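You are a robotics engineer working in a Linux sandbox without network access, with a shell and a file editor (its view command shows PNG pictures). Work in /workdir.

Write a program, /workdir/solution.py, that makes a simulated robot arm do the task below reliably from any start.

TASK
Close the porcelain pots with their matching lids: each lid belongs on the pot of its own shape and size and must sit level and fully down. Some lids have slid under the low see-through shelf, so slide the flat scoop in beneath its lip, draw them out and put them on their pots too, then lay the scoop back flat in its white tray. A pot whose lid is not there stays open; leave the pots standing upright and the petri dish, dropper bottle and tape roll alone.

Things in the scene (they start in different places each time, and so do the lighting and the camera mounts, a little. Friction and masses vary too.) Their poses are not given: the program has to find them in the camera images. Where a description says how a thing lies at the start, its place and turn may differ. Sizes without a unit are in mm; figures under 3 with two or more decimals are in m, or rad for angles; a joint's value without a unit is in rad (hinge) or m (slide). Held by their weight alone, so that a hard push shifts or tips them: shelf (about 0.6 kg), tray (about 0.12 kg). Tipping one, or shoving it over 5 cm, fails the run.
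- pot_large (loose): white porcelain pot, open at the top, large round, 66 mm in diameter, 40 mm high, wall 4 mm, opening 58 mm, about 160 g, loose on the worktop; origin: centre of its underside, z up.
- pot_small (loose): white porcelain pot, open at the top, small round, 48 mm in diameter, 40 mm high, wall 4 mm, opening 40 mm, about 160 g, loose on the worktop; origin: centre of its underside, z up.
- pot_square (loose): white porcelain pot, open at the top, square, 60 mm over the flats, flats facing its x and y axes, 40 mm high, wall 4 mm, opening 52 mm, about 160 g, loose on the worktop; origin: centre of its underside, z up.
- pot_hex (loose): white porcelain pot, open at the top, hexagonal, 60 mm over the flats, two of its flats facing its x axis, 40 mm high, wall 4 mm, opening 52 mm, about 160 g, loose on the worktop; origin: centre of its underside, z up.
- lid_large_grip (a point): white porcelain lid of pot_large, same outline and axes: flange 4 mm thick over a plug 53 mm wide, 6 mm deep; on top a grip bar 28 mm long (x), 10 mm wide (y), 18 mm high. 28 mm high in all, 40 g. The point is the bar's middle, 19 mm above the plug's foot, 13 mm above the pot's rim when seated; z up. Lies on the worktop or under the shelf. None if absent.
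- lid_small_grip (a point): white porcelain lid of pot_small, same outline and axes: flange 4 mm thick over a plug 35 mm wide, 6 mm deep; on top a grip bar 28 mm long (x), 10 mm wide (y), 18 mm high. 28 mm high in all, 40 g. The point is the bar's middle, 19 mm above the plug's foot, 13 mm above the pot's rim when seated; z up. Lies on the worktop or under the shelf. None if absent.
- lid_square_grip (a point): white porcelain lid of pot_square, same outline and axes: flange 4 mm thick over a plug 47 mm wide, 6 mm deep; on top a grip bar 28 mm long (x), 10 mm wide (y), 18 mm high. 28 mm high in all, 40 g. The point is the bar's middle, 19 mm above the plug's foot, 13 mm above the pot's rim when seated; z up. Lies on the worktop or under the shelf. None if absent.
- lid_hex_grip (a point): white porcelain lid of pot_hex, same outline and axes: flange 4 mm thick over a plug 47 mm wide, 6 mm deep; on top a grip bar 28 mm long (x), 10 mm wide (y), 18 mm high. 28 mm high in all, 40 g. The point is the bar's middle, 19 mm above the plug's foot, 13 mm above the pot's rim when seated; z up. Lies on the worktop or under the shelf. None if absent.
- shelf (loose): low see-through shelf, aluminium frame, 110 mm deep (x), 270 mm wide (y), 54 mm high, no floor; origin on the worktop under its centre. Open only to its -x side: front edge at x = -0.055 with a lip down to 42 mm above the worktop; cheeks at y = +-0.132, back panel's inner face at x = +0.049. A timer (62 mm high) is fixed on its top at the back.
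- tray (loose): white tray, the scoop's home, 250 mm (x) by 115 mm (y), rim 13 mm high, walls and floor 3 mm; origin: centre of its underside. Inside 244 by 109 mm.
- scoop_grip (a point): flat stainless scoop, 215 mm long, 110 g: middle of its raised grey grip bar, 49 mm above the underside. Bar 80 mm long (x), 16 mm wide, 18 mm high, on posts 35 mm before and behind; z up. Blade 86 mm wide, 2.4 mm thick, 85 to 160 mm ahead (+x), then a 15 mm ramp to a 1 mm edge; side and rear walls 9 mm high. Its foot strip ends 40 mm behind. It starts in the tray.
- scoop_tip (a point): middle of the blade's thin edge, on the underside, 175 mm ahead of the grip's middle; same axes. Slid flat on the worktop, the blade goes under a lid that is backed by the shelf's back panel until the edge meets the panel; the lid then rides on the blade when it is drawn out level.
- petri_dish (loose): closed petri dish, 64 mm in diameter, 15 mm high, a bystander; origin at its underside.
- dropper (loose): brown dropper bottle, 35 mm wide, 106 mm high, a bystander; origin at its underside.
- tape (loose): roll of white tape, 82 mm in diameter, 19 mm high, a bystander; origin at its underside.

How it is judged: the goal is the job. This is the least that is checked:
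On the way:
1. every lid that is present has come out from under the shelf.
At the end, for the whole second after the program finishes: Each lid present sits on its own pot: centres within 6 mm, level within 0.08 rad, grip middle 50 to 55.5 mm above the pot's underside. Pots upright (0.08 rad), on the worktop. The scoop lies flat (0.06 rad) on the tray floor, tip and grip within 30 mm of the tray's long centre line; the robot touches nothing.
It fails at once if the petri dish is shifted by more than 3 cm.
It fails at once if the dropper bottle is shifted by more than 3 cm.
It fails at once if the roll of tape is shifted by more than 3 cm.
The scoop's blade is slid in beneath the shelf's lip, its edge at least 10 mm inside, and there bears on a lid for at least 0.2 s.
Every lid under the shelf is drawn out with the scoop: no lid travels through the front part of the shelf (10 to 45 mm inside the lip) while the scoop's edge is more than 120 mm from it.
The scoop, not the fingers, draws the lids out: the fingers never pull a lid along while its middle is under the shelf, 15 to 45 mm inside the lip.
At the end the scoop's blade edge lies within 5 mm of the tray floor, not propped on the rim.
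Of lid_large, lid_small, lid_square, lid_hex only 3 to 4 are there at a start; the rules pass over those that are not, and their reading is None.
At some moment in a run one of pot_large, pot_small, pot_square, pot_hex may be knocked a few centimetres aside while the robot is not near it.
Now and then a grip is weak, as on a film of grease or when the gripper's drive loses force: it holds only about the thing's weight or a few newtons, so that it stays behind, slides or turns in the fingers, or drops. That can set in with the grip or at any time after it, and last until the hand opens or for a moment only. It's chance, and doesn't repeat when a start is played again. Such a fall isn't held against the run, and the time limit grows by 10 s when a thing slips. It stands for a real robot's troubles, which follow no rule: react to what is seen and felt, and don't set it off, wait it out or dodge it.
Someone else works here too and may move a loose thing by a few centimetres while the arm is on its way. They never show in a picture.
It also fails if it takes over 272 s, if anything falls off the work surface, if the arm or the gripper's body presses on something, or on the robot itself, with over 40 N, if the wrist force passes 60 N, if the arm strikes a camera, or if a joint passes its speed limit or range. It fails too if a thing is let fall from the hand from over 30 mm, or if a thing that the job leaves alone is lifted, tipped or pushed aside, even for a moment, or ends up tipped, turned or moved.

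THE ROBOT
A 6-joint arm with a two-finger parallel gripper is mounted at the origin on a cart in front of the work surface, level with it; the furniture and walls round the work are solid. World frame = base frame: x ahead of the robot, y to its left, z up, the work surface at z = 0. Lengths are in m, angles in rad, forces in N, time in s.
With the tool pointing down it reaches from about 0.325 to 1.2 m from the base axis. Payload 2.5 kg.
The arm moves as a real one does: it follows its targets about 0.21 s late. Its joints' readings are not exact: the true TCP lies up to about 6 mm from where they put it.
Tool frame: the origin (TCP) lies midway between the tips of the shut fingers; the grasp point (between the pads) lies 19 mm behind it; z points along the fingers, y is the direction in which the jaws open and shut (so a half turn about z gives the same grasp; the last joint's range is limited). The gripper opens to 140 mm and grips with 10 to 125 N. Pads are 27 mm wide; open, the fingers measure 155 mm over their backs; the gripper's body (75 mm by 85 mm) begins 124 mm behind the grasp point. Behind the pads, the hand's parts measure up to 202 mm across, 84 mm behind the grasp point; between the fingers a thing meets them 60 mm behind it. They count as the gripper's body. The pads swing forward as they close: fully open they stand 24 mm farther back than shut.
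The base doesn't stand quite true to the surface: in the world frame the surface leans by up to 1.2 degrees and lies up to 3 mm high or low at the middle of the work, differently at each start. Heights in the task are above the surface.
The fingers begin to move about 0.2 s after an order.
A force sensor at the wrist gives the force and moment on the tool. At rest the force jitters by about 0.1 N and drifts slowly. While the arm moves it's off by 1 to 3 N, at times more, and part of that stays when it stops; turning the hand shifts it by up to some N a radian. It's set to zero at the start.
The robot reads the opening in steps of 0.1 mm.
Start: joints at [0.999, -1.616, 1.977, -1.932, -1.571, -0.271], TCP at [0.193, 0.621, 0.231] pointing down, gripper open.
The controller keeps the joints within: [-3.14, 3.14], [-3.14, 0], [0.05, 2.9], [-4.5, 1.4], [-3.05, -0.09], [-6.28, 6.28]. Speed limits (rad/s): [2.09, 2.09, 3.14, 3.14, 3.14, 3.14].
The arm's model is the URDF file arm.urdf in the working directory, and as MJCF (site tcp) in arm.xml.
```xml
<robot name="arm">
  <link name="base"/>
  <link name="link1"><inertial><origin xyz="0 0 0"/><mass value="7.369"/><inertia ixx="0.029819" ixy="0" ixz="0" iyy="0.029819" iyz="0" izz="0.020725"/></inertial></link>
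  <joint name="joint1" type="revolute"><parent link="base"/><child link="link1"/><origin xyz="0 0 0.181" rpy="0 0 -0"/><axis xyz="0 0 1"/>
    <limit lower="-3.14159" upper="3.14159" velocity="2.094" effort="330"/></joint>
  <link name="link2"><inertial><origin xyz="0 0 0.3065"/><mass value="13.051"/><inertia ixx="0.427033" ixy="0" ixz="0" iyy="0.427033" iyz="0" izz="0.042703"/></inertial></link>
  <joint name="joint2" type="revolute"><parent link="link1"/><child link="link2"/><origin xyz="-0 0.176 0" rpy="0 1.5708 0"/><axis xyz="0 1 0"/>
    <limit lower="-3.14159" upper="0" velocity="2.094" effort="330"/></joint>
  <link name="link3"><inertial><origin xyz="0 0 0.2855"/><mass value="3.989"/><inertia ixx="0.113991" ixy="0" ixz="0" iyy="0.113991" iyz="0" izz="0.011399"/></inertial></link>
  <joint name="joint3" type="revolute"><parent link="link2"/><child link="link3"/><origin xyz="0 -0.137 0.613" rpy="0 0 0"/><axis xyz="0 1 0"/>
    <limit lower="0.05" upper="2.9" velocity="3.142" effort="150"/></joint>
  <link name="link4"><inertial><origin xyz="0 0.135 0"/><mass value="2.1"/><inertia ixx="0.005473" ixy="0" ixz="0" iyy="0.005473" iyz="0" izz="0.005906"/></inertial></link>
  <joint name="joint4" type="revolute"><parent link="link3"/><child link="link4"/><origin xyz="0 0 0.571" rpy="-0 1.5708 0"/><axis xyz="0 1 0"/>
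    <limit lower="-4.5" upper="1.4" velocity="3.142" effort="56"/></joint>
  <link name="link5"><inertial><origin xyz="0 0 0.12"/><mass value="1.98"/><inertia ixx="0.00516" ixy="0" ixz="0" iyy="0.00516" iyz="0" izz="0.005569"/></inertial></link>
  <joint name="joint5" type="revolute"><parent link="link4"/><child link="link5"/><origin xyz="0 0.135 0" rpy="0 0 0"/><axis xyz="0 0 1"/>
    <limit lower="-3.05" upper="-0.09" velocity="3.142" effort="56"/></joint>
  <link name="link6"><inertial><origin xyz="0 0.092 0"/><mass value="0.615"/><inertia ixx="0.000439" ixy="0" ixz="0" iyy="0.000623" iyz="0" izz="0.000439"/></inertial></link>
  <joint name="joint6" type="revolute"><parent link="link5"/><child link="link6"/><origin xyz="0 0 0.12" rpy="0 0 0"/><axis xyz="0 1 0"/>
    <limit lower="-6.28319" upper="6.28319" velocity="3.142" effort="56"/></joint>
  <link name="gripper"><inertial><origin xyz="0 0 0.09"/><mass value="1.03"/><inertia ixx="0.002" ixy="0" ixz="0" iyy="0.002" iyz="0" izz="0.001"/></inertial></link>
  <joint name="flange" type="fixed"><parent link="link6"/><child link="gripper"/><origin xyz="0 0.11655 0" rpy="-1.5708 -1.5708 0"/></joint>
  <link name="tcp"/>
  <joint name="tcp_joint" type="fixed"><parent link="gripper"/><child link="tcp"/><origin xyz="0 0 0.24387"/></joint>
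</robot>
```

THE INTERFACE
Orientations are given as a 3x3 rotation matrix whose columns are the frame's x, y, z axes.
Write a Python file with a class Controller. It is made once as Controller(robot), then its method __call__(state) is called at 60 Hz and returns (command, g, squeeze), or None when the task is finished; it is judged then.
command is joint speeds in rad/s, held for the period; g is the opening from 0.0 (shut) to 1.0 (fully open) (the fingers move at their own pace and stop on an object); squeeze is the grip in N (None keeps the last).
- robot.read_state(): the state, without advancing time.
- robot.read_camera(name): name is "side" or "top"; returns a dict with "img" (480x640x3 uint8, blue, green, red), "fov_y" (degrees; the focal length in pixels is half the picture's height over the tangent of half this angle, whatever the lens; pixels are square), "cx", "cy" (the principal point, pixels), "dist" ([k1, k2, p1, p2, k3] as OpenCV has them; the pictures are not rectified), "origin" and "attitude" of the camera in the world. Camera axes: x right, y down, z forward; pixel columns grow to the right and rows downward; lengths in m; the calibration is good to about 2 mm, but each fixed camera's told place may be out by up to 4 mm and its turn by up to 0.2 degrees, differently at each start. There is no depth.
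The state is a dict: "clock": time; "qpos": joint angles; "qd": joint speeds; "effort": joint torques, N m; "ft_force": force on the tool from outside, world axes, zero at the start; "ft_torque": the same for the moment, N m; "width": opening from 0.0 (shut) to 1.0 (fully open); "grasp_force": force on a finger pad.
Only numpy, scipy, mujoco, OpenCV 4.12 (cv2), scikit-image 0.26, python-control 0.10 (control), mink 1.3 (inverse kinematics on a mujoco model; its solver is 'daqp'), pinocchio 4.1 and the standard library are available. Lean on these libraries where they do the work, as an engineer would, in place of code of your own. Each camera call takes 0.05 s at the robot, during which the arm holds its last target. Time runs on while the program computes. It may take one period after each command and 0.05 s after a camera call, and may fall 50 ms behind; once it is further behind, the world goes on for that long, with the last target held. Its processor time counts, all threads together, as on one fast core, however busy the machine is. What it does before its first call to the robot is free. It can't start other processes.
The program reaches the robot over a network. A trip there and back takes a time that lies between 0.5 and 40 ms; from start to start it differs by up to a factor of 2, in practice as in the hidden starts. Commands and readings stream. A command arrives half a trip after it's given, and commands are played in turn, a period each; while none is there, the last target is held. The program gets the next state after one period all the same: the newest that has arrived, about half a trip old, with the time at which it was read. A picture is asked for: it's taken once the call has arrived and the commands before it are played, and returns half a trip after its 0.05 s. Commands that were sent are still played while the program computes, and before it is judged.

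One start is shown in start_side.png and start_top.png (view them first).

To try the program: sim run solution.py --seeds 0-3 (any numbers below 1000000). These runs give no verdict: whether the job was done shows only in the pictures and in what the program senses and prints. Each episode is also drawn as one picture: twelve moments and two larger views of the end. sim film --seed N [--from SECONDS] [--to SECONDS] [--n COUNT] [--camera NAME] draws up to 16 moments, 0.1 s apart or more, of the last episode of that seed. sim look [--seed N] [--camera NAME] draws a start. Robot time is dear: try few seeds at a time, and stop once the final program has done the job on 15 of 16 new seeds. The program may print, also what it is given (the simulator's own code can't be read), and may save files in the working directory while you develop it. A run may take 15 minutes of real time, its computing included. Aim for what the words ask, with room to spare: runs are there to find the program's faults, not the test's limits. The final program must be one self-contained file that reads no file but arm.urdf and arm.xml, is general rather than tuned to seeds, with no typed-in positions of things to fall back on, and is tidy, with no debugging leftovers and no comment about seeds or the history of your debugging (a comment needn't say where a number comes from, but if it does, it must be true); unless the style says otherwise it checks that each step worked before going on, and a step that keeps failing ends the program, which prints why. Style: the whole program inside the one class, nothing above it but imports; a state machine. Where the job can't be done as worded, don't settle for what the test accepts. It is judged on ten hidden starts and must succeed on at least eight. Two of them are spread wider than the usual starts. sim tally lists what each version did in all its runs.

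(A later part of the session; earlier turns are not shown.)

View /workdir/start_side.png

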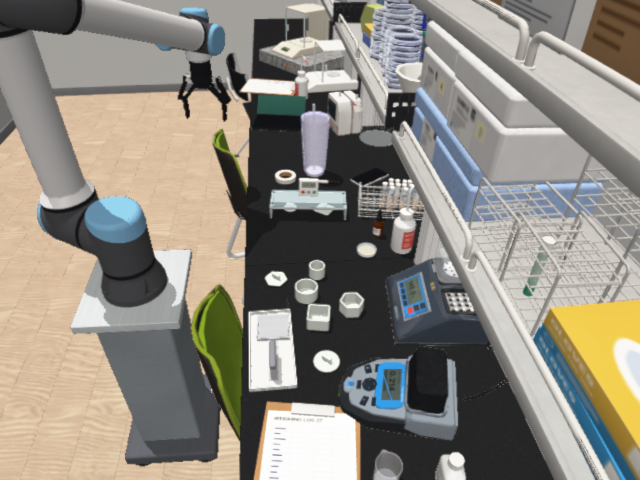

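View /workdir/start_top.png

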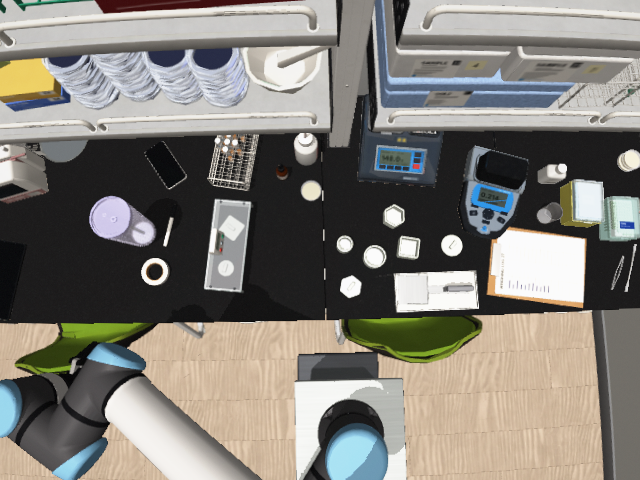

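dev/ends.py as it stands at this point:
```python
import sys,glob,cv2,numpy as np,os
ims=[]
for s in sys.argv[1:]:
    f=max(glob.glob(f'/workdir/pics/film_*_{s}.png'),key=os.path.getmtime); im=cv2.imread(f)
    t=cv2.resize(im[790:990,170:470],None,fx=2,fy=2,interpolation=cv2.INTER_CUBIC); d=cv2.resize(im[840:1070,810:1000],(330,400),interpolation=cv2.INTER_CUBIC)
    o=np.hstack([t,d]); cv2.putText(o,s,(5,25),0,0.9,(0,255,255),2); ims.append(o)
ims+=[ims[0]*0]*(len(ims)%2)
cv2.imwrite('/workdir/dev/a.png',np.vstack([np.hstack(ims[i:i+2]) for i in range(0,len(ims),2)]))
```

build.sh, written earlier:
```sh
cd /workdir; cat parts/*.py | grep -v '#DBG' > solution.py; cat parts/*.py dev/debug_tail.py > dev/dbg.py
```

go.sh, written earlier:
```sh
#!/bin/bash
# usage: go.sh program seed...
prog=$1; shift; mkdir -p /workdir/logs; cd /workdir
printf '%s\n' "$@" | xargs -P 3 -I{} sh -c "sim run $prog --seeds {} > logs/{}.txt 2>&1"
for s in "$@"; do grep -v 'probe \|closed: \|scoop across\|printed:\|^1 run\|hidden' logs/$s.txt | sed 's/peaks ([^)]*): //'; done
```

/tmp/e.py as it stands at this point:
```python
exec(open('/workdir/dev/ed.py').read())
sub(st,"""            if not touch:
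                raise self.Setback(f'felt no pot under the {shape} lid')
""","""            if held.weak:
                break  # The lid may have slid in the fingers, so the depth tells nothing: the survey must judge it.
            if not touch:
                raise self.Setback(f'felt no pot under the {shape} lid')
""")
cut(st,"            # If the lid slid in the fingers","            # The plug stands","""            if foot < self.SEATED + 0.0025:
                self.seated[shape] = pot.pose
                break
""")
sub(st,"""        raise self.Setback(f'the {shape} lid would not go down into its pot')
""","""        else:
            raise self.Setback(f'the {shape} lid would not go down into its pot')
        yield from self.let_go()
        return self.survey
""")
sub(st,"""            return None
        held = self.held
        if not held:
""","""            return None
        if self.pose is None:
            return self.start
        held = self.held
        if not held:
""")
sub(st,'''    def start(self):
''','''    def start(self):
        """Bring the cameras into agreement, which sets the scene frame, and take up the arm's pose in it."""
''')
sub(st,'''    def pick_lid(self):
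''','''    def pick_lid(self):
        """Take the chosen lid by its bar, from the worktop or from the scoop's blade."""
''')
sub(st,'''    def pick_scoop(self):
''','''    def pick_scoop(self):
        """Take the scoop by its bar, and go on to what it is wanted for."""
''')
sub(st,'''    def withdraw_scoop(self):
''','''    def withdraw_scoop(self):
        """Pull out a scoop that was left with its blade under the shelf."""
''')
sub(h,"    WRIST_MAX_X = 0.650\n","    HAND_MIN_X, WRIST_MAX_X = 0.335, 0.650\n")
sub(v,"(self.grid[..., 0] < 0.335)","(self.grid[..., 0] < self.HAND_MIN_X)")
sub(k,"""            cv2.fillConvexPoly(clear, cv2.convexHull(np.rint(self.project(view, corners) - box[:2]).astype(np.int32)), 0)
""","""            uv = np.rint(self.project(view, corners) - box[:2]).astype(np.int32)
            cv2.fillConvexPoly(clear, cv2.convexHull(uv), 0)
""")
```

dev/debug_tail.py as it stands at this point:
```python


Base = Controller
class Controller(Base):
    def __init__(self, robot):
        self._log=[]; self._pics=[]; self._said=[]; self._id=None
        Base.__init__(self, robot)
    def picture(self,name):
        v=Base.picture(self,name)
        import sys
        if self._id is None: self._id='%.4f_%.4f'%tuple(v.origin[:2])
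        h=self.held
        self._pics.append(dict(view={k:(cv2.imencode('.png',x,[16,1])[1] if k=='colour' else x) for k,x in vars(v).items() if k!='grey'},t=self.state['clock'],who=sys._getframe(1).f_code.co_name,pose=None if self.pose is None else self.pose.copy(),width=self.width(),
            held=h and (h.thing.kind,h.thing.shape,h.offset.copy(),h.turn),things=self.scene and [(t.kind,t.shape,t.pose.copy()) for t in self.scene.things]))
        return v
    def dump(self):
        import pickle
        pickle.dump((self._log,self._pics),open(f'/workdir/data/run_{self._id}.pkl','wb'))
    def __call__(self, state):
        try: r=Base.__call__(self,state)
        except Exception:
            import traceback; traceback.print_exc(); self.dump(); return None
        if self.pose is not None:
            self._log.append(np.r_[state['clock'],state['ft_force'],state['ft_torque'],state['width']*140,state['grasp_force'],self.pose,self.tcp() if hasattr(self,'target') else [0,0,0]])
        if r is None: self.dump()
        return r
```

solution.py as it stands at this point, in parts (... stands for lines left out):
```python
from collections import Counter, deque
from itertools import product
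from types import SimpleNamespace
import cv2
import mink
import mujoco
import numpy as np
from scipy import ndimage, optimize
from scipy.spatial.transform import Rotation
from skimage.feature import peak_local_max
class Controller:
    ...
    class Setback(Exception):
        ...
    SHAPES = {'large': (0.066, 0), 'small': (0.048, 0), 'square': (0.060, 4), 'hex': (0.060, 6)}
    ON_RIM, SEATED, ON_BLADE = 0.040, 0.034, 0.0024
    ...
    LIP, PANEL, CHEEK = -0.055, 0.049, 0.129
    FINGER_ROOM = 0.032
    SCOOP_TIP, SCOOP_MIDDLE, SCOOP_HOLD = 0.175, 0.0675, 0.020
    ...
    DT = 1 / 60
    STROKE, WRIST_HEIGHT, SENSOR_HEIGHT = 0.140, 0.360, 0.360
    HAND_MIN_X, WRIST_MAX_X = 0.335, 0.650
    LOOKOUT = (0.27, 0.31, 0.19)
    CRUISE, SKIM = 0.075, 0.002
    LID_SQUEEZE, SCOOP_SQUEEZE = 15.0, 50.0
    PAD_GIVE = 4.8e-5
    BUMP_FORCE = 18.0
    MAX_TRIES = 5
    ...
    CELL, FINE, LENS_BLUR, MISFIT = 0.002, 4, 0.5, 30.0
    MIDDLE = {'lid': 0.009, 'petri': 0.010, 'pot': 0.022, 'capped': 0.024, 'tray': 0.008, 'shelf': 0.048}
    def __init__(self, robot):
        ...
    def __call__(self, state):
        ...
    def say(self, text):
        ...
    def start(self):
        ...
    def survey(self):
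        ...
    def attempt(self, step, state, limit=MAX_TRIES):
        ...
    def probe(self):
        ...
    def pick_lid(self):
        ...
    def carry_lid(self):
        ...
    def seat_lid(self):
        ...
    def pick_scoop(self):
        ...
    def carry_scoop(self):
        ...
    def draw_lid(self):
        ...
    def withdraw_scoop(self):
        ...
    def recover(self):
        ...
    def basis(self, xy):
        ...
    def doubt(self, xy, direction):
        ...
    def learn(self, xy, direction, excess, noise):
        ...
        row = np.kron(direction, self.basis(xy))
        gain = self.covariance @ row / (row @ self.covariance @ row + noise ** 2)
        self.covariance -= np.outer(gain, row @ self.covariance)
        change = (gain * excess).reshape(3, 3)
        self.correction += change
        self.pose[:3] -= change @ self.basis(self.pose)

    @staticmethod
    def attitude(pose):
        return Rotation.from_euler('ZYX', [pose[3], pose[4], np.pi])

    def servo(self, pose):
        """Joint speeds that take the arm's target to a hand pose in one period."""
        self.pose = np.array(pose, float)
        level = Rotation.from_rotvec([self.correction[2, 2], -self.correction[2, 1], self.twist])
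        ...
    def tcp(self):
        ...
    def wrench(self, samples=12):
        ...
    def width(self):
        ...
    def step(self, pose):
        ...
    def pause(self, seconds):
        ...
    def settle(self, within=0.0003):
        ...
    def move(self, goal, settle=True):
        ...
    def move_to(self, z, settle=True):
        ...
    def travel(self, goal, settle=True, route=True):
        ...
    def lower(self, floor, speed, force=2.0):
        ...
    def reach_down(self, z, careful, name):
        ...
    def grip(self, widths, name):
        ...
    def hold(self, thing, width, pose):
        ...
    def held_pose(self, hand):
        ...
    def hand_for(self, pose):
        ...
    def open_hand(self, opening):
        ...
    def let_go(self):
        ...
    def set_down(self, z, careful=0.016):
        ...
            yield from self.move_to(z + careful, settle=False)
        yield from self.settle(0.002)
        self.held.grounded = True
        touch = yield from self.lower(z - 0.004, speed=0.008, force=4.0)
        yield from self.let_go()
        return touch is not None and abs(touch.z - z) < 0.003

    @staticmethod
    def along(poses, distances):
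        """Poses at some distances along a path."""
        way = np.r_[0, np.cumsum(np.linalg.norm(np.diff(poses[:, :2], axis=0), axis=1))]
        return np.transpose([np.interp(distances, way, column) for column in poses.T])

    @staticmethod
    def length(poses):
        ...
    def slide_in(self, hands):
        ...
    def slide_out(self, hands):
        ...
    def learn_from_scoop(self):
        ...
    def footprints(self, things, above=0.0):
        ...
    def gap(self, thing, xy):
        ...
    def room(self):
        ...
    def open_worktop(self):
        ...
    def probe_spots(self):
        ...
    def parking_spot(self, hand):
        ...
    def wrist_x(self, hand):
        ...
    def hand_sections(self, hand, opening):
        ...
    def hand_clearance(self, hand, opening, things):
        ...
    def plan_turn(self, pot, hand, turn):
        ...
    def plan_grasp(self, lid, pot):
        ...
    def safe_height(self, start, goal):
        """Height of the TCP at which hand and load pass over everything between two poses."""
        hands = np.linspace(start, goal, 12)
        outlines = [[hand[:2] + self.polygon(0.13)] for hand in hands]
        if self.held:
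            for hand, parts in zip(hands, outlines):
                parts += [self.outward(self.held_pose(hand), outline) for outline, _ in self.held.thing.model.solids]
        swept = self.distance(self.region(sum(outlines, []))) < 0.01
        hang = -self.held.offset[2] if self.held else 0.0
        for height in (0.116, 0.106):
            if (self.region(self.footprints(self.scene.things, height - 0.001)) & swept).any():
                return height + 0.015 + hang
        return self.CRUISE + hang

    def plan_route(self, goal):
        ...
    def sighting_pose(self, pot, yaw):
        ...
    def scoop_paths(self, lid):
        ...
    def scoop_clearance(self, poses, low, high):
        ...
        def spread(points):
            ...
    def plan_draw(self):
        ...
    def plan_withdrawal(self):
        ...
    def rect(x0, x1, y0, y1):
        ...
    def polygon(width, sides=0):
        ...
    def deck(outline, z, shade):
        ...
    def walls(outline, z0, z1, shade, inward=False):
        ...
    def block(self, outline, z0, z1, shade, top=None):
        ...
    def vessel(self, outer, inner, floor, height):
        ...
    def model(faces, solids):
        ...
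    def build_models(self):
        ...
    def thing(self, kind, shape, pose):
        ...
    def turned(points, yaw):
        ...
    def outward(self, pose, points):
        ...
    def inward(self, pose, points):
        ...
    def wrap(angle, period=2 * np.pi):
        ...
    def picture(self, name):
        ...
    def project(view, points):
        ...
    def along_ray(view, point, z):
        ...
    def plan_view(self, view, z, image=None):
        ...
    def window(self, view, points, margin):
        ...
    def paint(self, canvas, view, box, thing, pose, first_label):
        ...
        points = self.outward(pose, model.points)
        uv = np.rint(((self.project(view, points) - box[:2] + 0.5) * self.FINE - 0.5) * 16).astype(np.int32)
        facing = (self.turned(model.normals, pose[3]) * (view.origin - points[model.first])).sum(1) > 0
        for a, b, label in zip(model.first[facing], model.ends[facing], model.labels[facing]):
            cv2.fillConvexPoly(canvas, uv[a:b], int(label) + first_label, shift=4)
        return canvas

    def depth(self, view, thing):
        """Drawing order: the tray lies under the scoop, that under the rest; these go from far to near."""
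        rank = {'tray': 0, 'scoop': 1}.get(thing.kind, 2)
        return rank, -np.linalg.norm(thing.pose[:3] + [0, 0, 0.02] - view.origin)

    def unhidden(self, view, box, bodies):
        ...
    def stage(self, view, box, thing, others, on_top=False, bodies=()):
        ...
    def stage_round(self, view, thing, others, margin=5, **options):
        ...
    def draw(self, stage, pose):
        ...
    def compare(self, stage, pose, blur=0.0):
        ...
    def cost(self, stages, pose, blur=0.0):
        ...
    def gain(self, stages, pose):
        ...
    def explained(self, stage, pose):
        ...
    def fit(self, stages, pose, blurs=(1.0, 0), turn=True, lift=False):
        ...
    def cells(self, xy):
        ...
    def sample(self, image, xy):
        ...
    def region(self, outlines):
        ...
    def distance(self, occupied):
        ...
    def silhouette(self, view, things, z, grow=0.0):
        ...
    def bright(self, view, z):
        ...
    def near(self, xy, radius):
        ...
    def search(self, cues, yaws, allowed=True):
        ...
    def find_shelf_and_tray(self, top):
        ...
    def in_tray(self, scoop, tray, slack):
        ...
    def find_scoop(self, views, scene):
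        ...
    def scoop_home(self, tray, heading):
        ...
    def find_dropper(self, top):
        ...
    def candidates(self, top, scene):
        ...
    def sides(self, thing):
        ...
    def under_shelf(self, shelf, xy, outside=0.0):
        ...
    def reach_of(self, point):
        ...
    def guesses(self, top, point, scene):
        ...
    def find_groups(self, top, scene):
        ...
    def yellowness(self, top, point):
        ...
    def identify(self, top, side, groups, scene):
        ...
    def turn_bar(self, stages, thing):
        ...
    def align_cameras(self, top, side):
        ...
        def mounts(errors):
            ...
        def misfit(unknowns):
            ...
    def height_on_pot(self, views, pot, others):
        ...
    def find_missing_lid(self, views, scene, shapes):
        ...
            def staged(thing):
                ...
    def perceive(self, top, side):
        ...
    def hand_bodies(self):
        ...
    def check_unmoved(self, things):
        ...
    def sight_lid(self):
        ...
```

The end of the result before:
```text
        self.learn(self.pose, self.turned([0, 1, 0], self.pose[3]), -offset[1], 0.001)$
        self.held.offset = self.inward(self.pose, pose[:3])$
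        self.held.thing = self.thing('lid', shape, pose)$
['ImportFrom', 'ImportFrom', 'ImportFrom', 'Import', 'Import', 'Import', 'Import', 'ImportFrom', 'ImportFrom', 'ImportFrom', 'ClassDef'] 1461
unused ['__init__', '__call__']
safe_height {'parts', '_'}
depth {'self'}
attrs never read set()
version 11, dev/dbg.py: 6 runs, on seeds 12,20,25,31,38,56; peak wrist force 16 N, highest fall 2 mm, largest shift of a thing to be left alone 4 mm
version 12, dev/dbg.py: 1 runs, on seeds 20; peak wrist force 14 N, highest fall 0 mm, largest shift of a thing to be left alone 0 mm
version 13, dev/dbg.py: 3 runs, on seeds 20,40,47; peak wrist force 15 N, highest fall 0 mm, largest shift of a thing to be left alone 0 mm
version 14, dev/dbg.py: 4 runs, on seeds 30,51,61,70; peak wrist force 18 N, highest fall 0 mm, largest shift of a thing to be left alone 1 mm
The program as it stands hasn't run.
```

```bash
cd /workdir && cat > /tmp/e.py <<'E'
exec(open('/workdir/dev/ed.py').read())
sub(k,"    def depth(self, view, thing):","    @staticmethod\n    def depth(view, thing):")
cut(p,"        outlines = [[hand[:2]","        hang =","""        outlines = [hand[:2] + self.polygon(0.13) for hand in hands]
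        if self.held:
            outlines += [self.outward(self.held_pose(hand), outline)
                         for hand in hands for outline, _ in self.held.thing.model.solids]
        swept = self.distance(self.region(outlines)) < 0.01
""")
E
python /tmp/e.py && sh dev/build.sh && md5sum solution.py && dev/go.sh solution.py 1001 1002 1003 1004 && python dev/ends.py 1001 1002 1003 1004
```

View /workdir/dev/a.png

```text
bdc9b8f45cf361ec4eb2286a8e8b74a8  solution.py
seed 1001: ran (151.92 s, 11.38 s of it while the program computed)
  {'wrist_N': 13.93, 'joint_speed': 0.78}; upsets: ['lid_square was moved 31 mm at 11.2 s', 'pot_small knocked at 65.4 s']
    [  37.0 s] the hex lid rests +0.1 mm from fully down
    [  46.8 s] setback: the grip on the lid went weak
    [  60.8 s] setback: the grip on the lid went weak
    [  80.4 s] the large lid rests -0.1 mm from fully down
    [ 131.5 s] the square lid rests -0.1 mm from fully down
    [ 149.6 s] finished: every lid is on its pot and the scoop is in its tray
seed 1001 drawn, picture: /workdir/pics/film_101_1001.png
seed 1002: ran (145.46 s, 10.67 s of it while the program computed)
  {'wrist_N': 11.53, 'joint_speed': 0.78}; upsets: ['pot_large knocked at 48.4 s']
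    [  36.5 s] the large lid rests -0.1 mm from fully down
    [  88.0 s] the hex lid rests -0.2 mm from fully down
    [ 116.3 s] the grip on the square lid is weak; gripping anew
    [ 124.4 s] the square lid rests -0.1 mm from fully down
    [ 143.2 s] finished: every lid is on its pot and the scoop is in its tray
seed 1002 drawn, picture: /workdir/pics/film_100_1002.png
seed 1003: ran (170.74 s, 12.62 s of it while the program computed)
  {'wrist_N': 13.79, 'joint_speed': 0.78}; upsets: ['lid_square was moved 34 mm at 3.4 s', 'pot_small knocked at 10.2 s']
    [  34.6 s] the hex lid rests +0.2 mm from fully down
    [  50.7 s] the small lid rests -0.2 mm from fully down
    [ 100.7 s] the large lid rests +0.0 mm from fully down
    [ 150.4 s] the square lid rests +0.0 mm from fully down
    [ 168.4 s] finished: every lid is on its pot and the scoop is in its tray
seed 1003 drawn, picture: /workdir/pics/film_102_1003.png
seed 1004: ran (159.29 s, 11.57 s of it while the program computed)
  {'wrist_N': 14.41, 'joint_speed': 0.79}; upsets: ['pot_hex knocked at 9.4 s', 'lid_square was moved 32 mm at 15.7 s']
    [  37.8 s] the hex lid rests -0.1 mm from fully down
    [  52.8 s] the square lid rests +0.2 mm from fully down
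    [ 103.8 s] the large lid rests -0.1 mm from fully down
    [ 139.1 s] the small lid rests -0.3 mm from fully down
    [ 157.0 s] finished: every lid is on its pot and the scoop is in its tray
seed 1004 drawn, picture: /workdir/pics/film_103_1004.png
```

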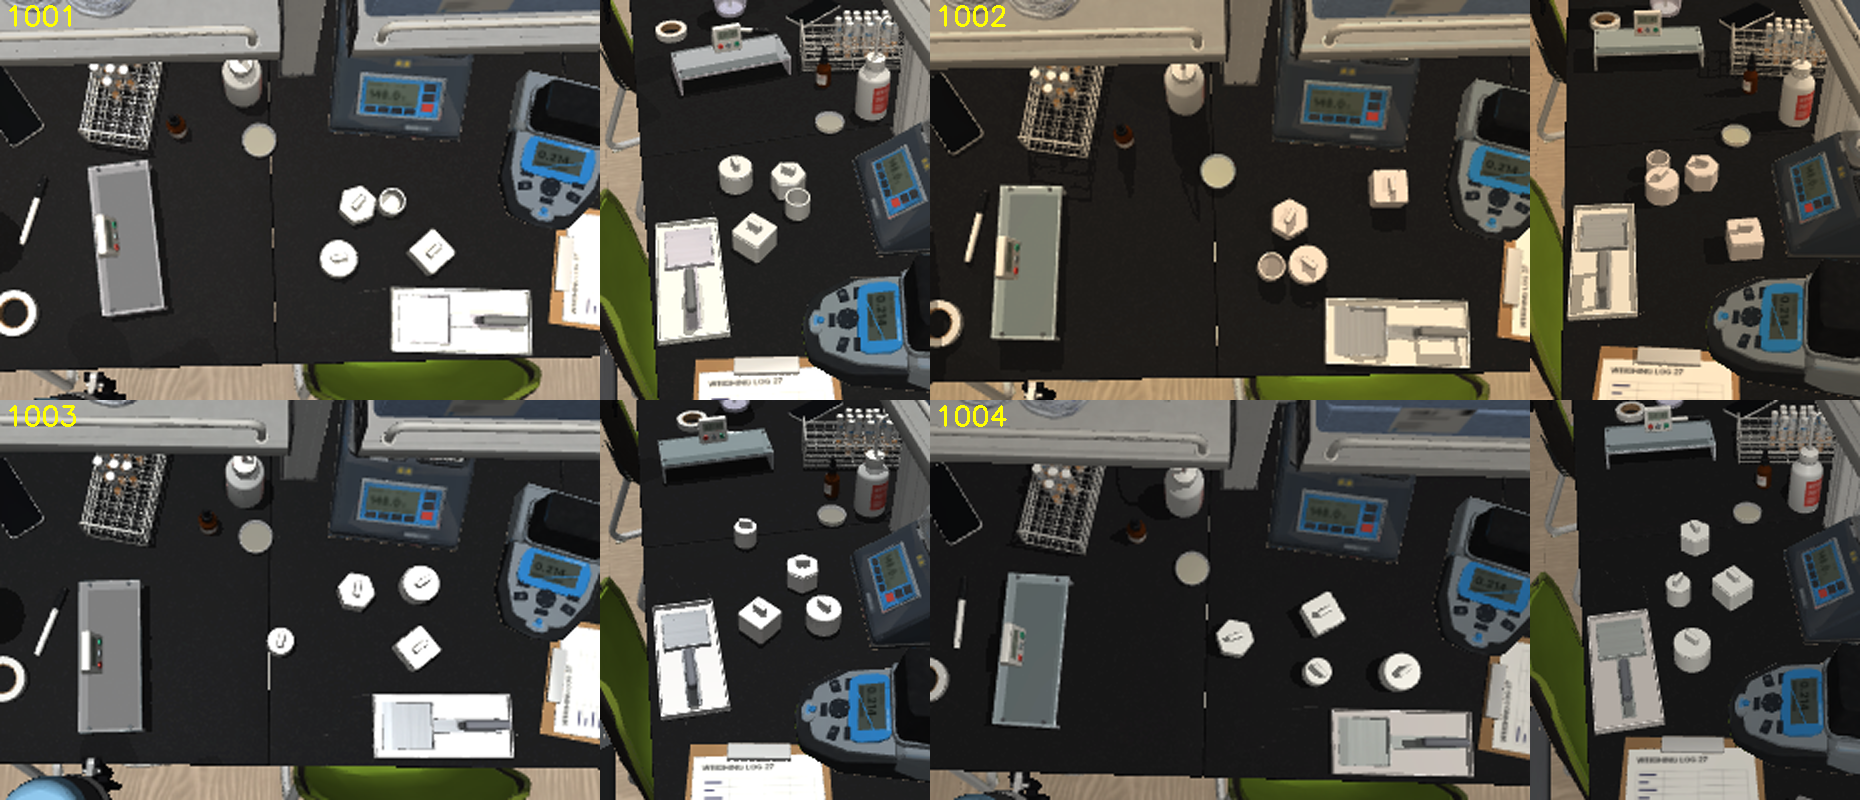

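```bash
cd /workdir && dev/go.sh solution.py 1005 1006 1007 1008 && python dev/ends.py 1005 1006 1007 1008
```

View /workdir/dev/a.png

```text
seed 1005: ran (144.17 s, 10.3 s of it while the program computed)
  {'wrist_N': 13.58, 'joint_speed': 0.79}
    [  37.2 s] the small lid rests +0.5 mm from fully down
    [  88.6 s] the square lid rests +0.0 mm from fully down
    [ 124.1 s] the large lid rests -0.3 mm from fully down
    [ 141.9 s] finished: every lid is on its pot and the scoop is in its tray
seed 1005 drawn, picture: /workdir/pics/film_105_1005.png
seed 1006: ran (155.97 s, 11.57 s of it while the program computed)
  {'wrist_N': 12.66, 'joint_speed': 0.78}; upsets: ['lid_square was moved 27 mm at 4.7 s', 'pot_small knocked at 33.1 s']
    [  37.3 s] the large lid rests +0.1 mm from fully down
    [  52.2 s] the square lid rests +0.4 mm from fully down
    [  65.9 s] the grip on the scoop went weak
    [ 100.9 s] the hex lid rests -0.2 mm from fully down
    [ 136.1 s] the small lid rests -0.5 mm from fully down
    [ 153.7 s] finished: every lid is on its pot and the scoop is in its tray
seed 1006 drawn, picture: /workdir/pics/film_106_1006.png
seed 1007: ran (136.27 s, 18.59 s of it while the program computed)
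  {'wrist_N': 16.98, 'joint_speed': 0.72}; upsets: ['lid_square was moved 19 mm at 15.7 s', 'pot_large knocked at 23.3 s']
    [  16.9 s] setback: the lid is no longer where it was
    [  50.4 s] the large lid rests +0.3 mm from fully down
    [  62.9 s] setback: the large lid lay askew on something, so it is set down level first
    [  83.2 s] the square lid rests -0.1 mm from fully down
    [  97.7 s] the large lid rests +0.1 mm from fully down
    [ 109.8 s] setback: the large lid lay askew on something, so it is set down level first
    [ 128.7 s] the large lid rests +0.1 mm from fully down
    [ 131.2 s] giving up after 5 tries at placing the large lid; last trouble: the large lid lay askew on something, so it is set down level first
seed 1007 drawn, picture: /workdir/pics/film_104_1007.png
seed 1008: ran (167.92 s, 12.79 s of it while the program computed)
  {'wrist_N': 16.58, 'joint_speed': 0.77}; upsets: ['lid_square was moved 19 mm at 3.6 s', 'pot_square knocked at 17.5 s']
    [  30.2 s] setback: the grip on the lid went weak
    [  42.3 s] the grip on the large lid is weak; gripping anew
    [  49.2 s] the large lid rests +0.2 mm from fully down
    [  75.8 s] the grip on the scoop went weak
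    [  75.9 s] the scoop did not get as far as the back panel
    [ 112.0 s] the small lid rests -0.2 mm from fully down
    [ 148.2 s] the square lid rests -0.2 mm from fully down
    [ 165.7 s] finished: every lid is on its pot and the scoop is in its tray
seed 1008 drawn, picture: /workdir/pics/film_107_1008.png
```

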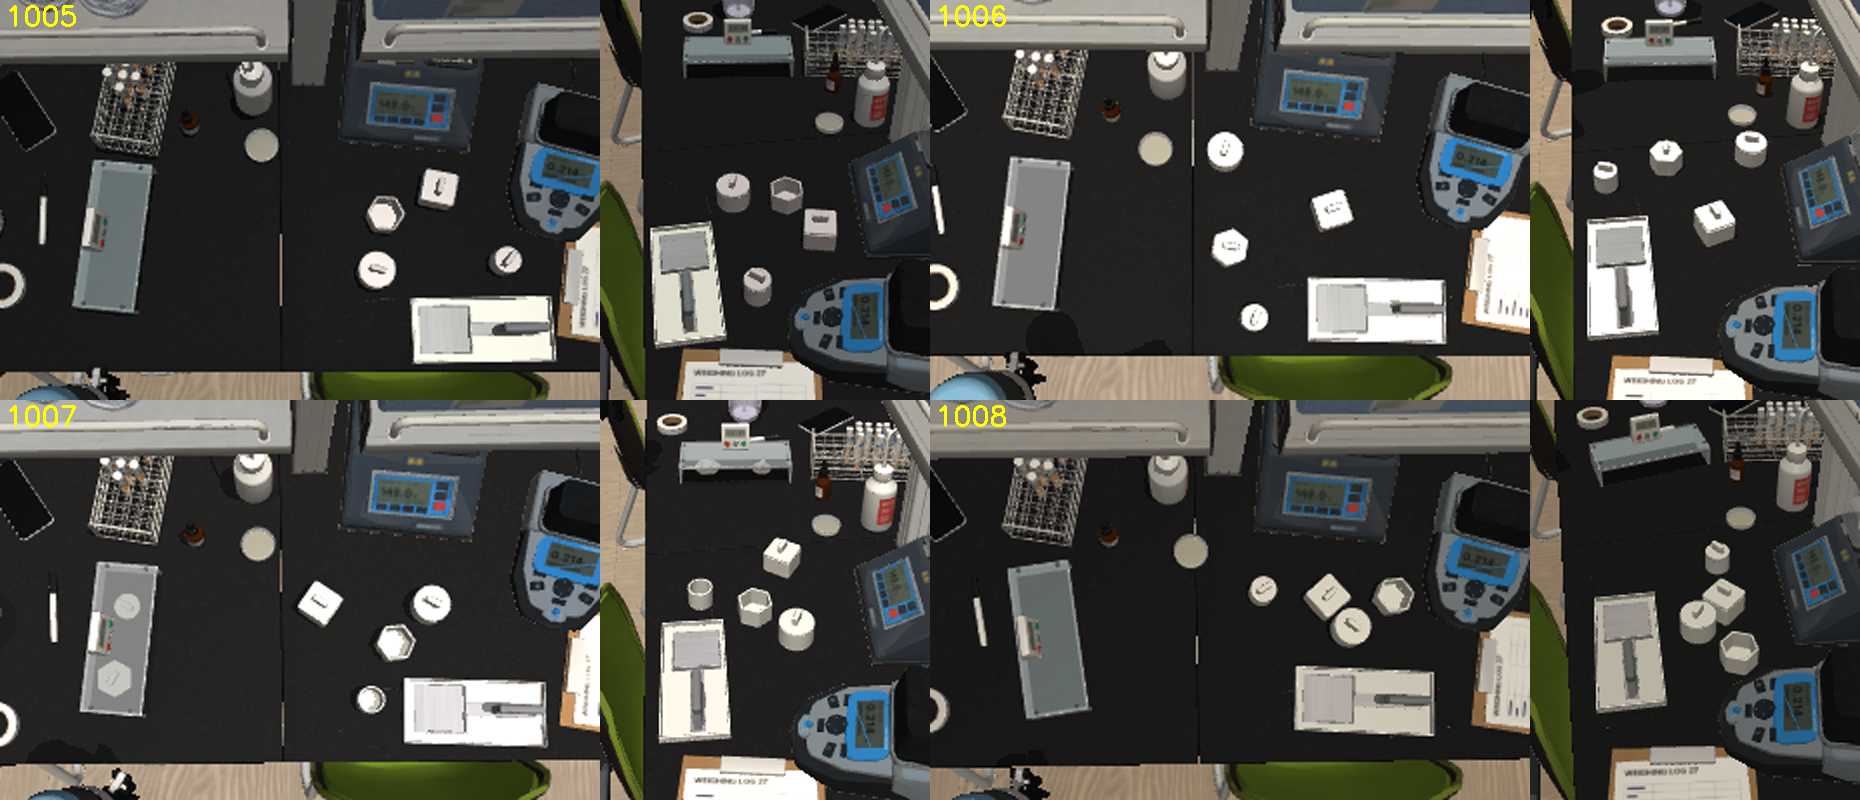

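```bash
cd /workdir && cat logs/1007.txt | head -12; sed 's/        if r is None: self.dump()/        if state["clock"]>56: r=None\n        if r is None: self.dump()/' dev/dbg.py > dev/short.py; sim run dev/short.py --seeds 1007 | tail -14; ls -t data/run_* | head -1
```

```text
seed 1007: ran (136.27 s, 18.59 s of it while the program computed)
  peaks (forces smoothed over 0.04 s; joint_speed as a share of its limit): {'wrist_N': 16.98, 'joint_speed': 0.72}; upsets: ['lid_square was moved 19 mm at 15.7 s', 'pot_large knocked at 23.3 s']
  printed:
    [   1.2 s] closed: [], loose: ['large', 'square'], under the shelf: 2, scoop seen to lie flat in its tray
    [  16.9 s] setback: the lid is no longer where it was
    [  19.6 s] closed: [], loose: ['large', 'square'], under the shelf: 2, scoop seen to lie flat in its tray
    [  37.5 s] closed: [], loose: ['large', 'square'], under the shelf: 2, scoop seen to lie flat in its tray
    [  50.4 s] the large lid rests +0.3 mm from fully down
    [  52.9 s] closed: [], loose: ['square', 'large'], under the shelf: 2, scoop seen to lie flat in its tray
    [  62.9 s] setback: the large lid lay askew on something, so it is set down level first
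    [  69.5 s] closed: [], loose: ['large', 'square'], under the shelf: 2, scoop seen to lie flat in its tray
    [  83.2 s] the square lid rests -0.1 mm from fully down
    [  14.3 s] probe 0.4 doubt 4.4 F [-4.8 -1.1 10.4]
    [  16.9 s] ncc lid 0.36 max 0.97 at [-5  2] vis 0.54
    [  16.9 s] setback: the lid is no longer where it was
    [  19.6 s] closed: [], loose: ['large', 'square'], under the shelf: 2, scoop seen to lie flat in its tray
    [  24.5 s] probe -0.1 doubt 2.2 F [-8.9 -3.  19.6]
    [  28.6 s] probe 0.0 doubt 2.2 F [-5.6 -1.  11.3]
    [  35.0 s] probe 0.4 doubt 8.8 F [-3.7  4.4 10.8]
    [  37.6 s] closed: [], loose: ['large', 'square'], under the shelf: 2, scoop seen to lie flat in its tray
    [  46.5 s] sight large 0.96 off [  0.    3.4 -13. ] yaw 1.05 lean 0.00 [295, 161, 383, 72] doubt 6.1
    [  50.6 s] the large lid rests +0.3 mm from fully down
    [  53.1 s] missing [(4, 'hex', [0.424, -0.23, 0.005, 2.685]), (2, 'large', [0.422, -0.228, 0.005, 5.495]), (3, 'small', [0.433, -0.237, 0.005, 2.042]), (151, 'hex', [0.603, -0.207, 0.037, 1.056]), (217, 'large', [0.603, -0.207, 0.036, 1.062]), (83, 'small', [0.598, -0.2, 0.038, 3.171])]
    [  53.1 s] closed: [], loose: ['square', 'large'], under the shelf: 2, scoop seen to lie flat in its tray
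seed 1007 drawn, picture: /workdir/pics/film_108_1007.png
1 run
data/run_0.3509_0.0868.pkl
```

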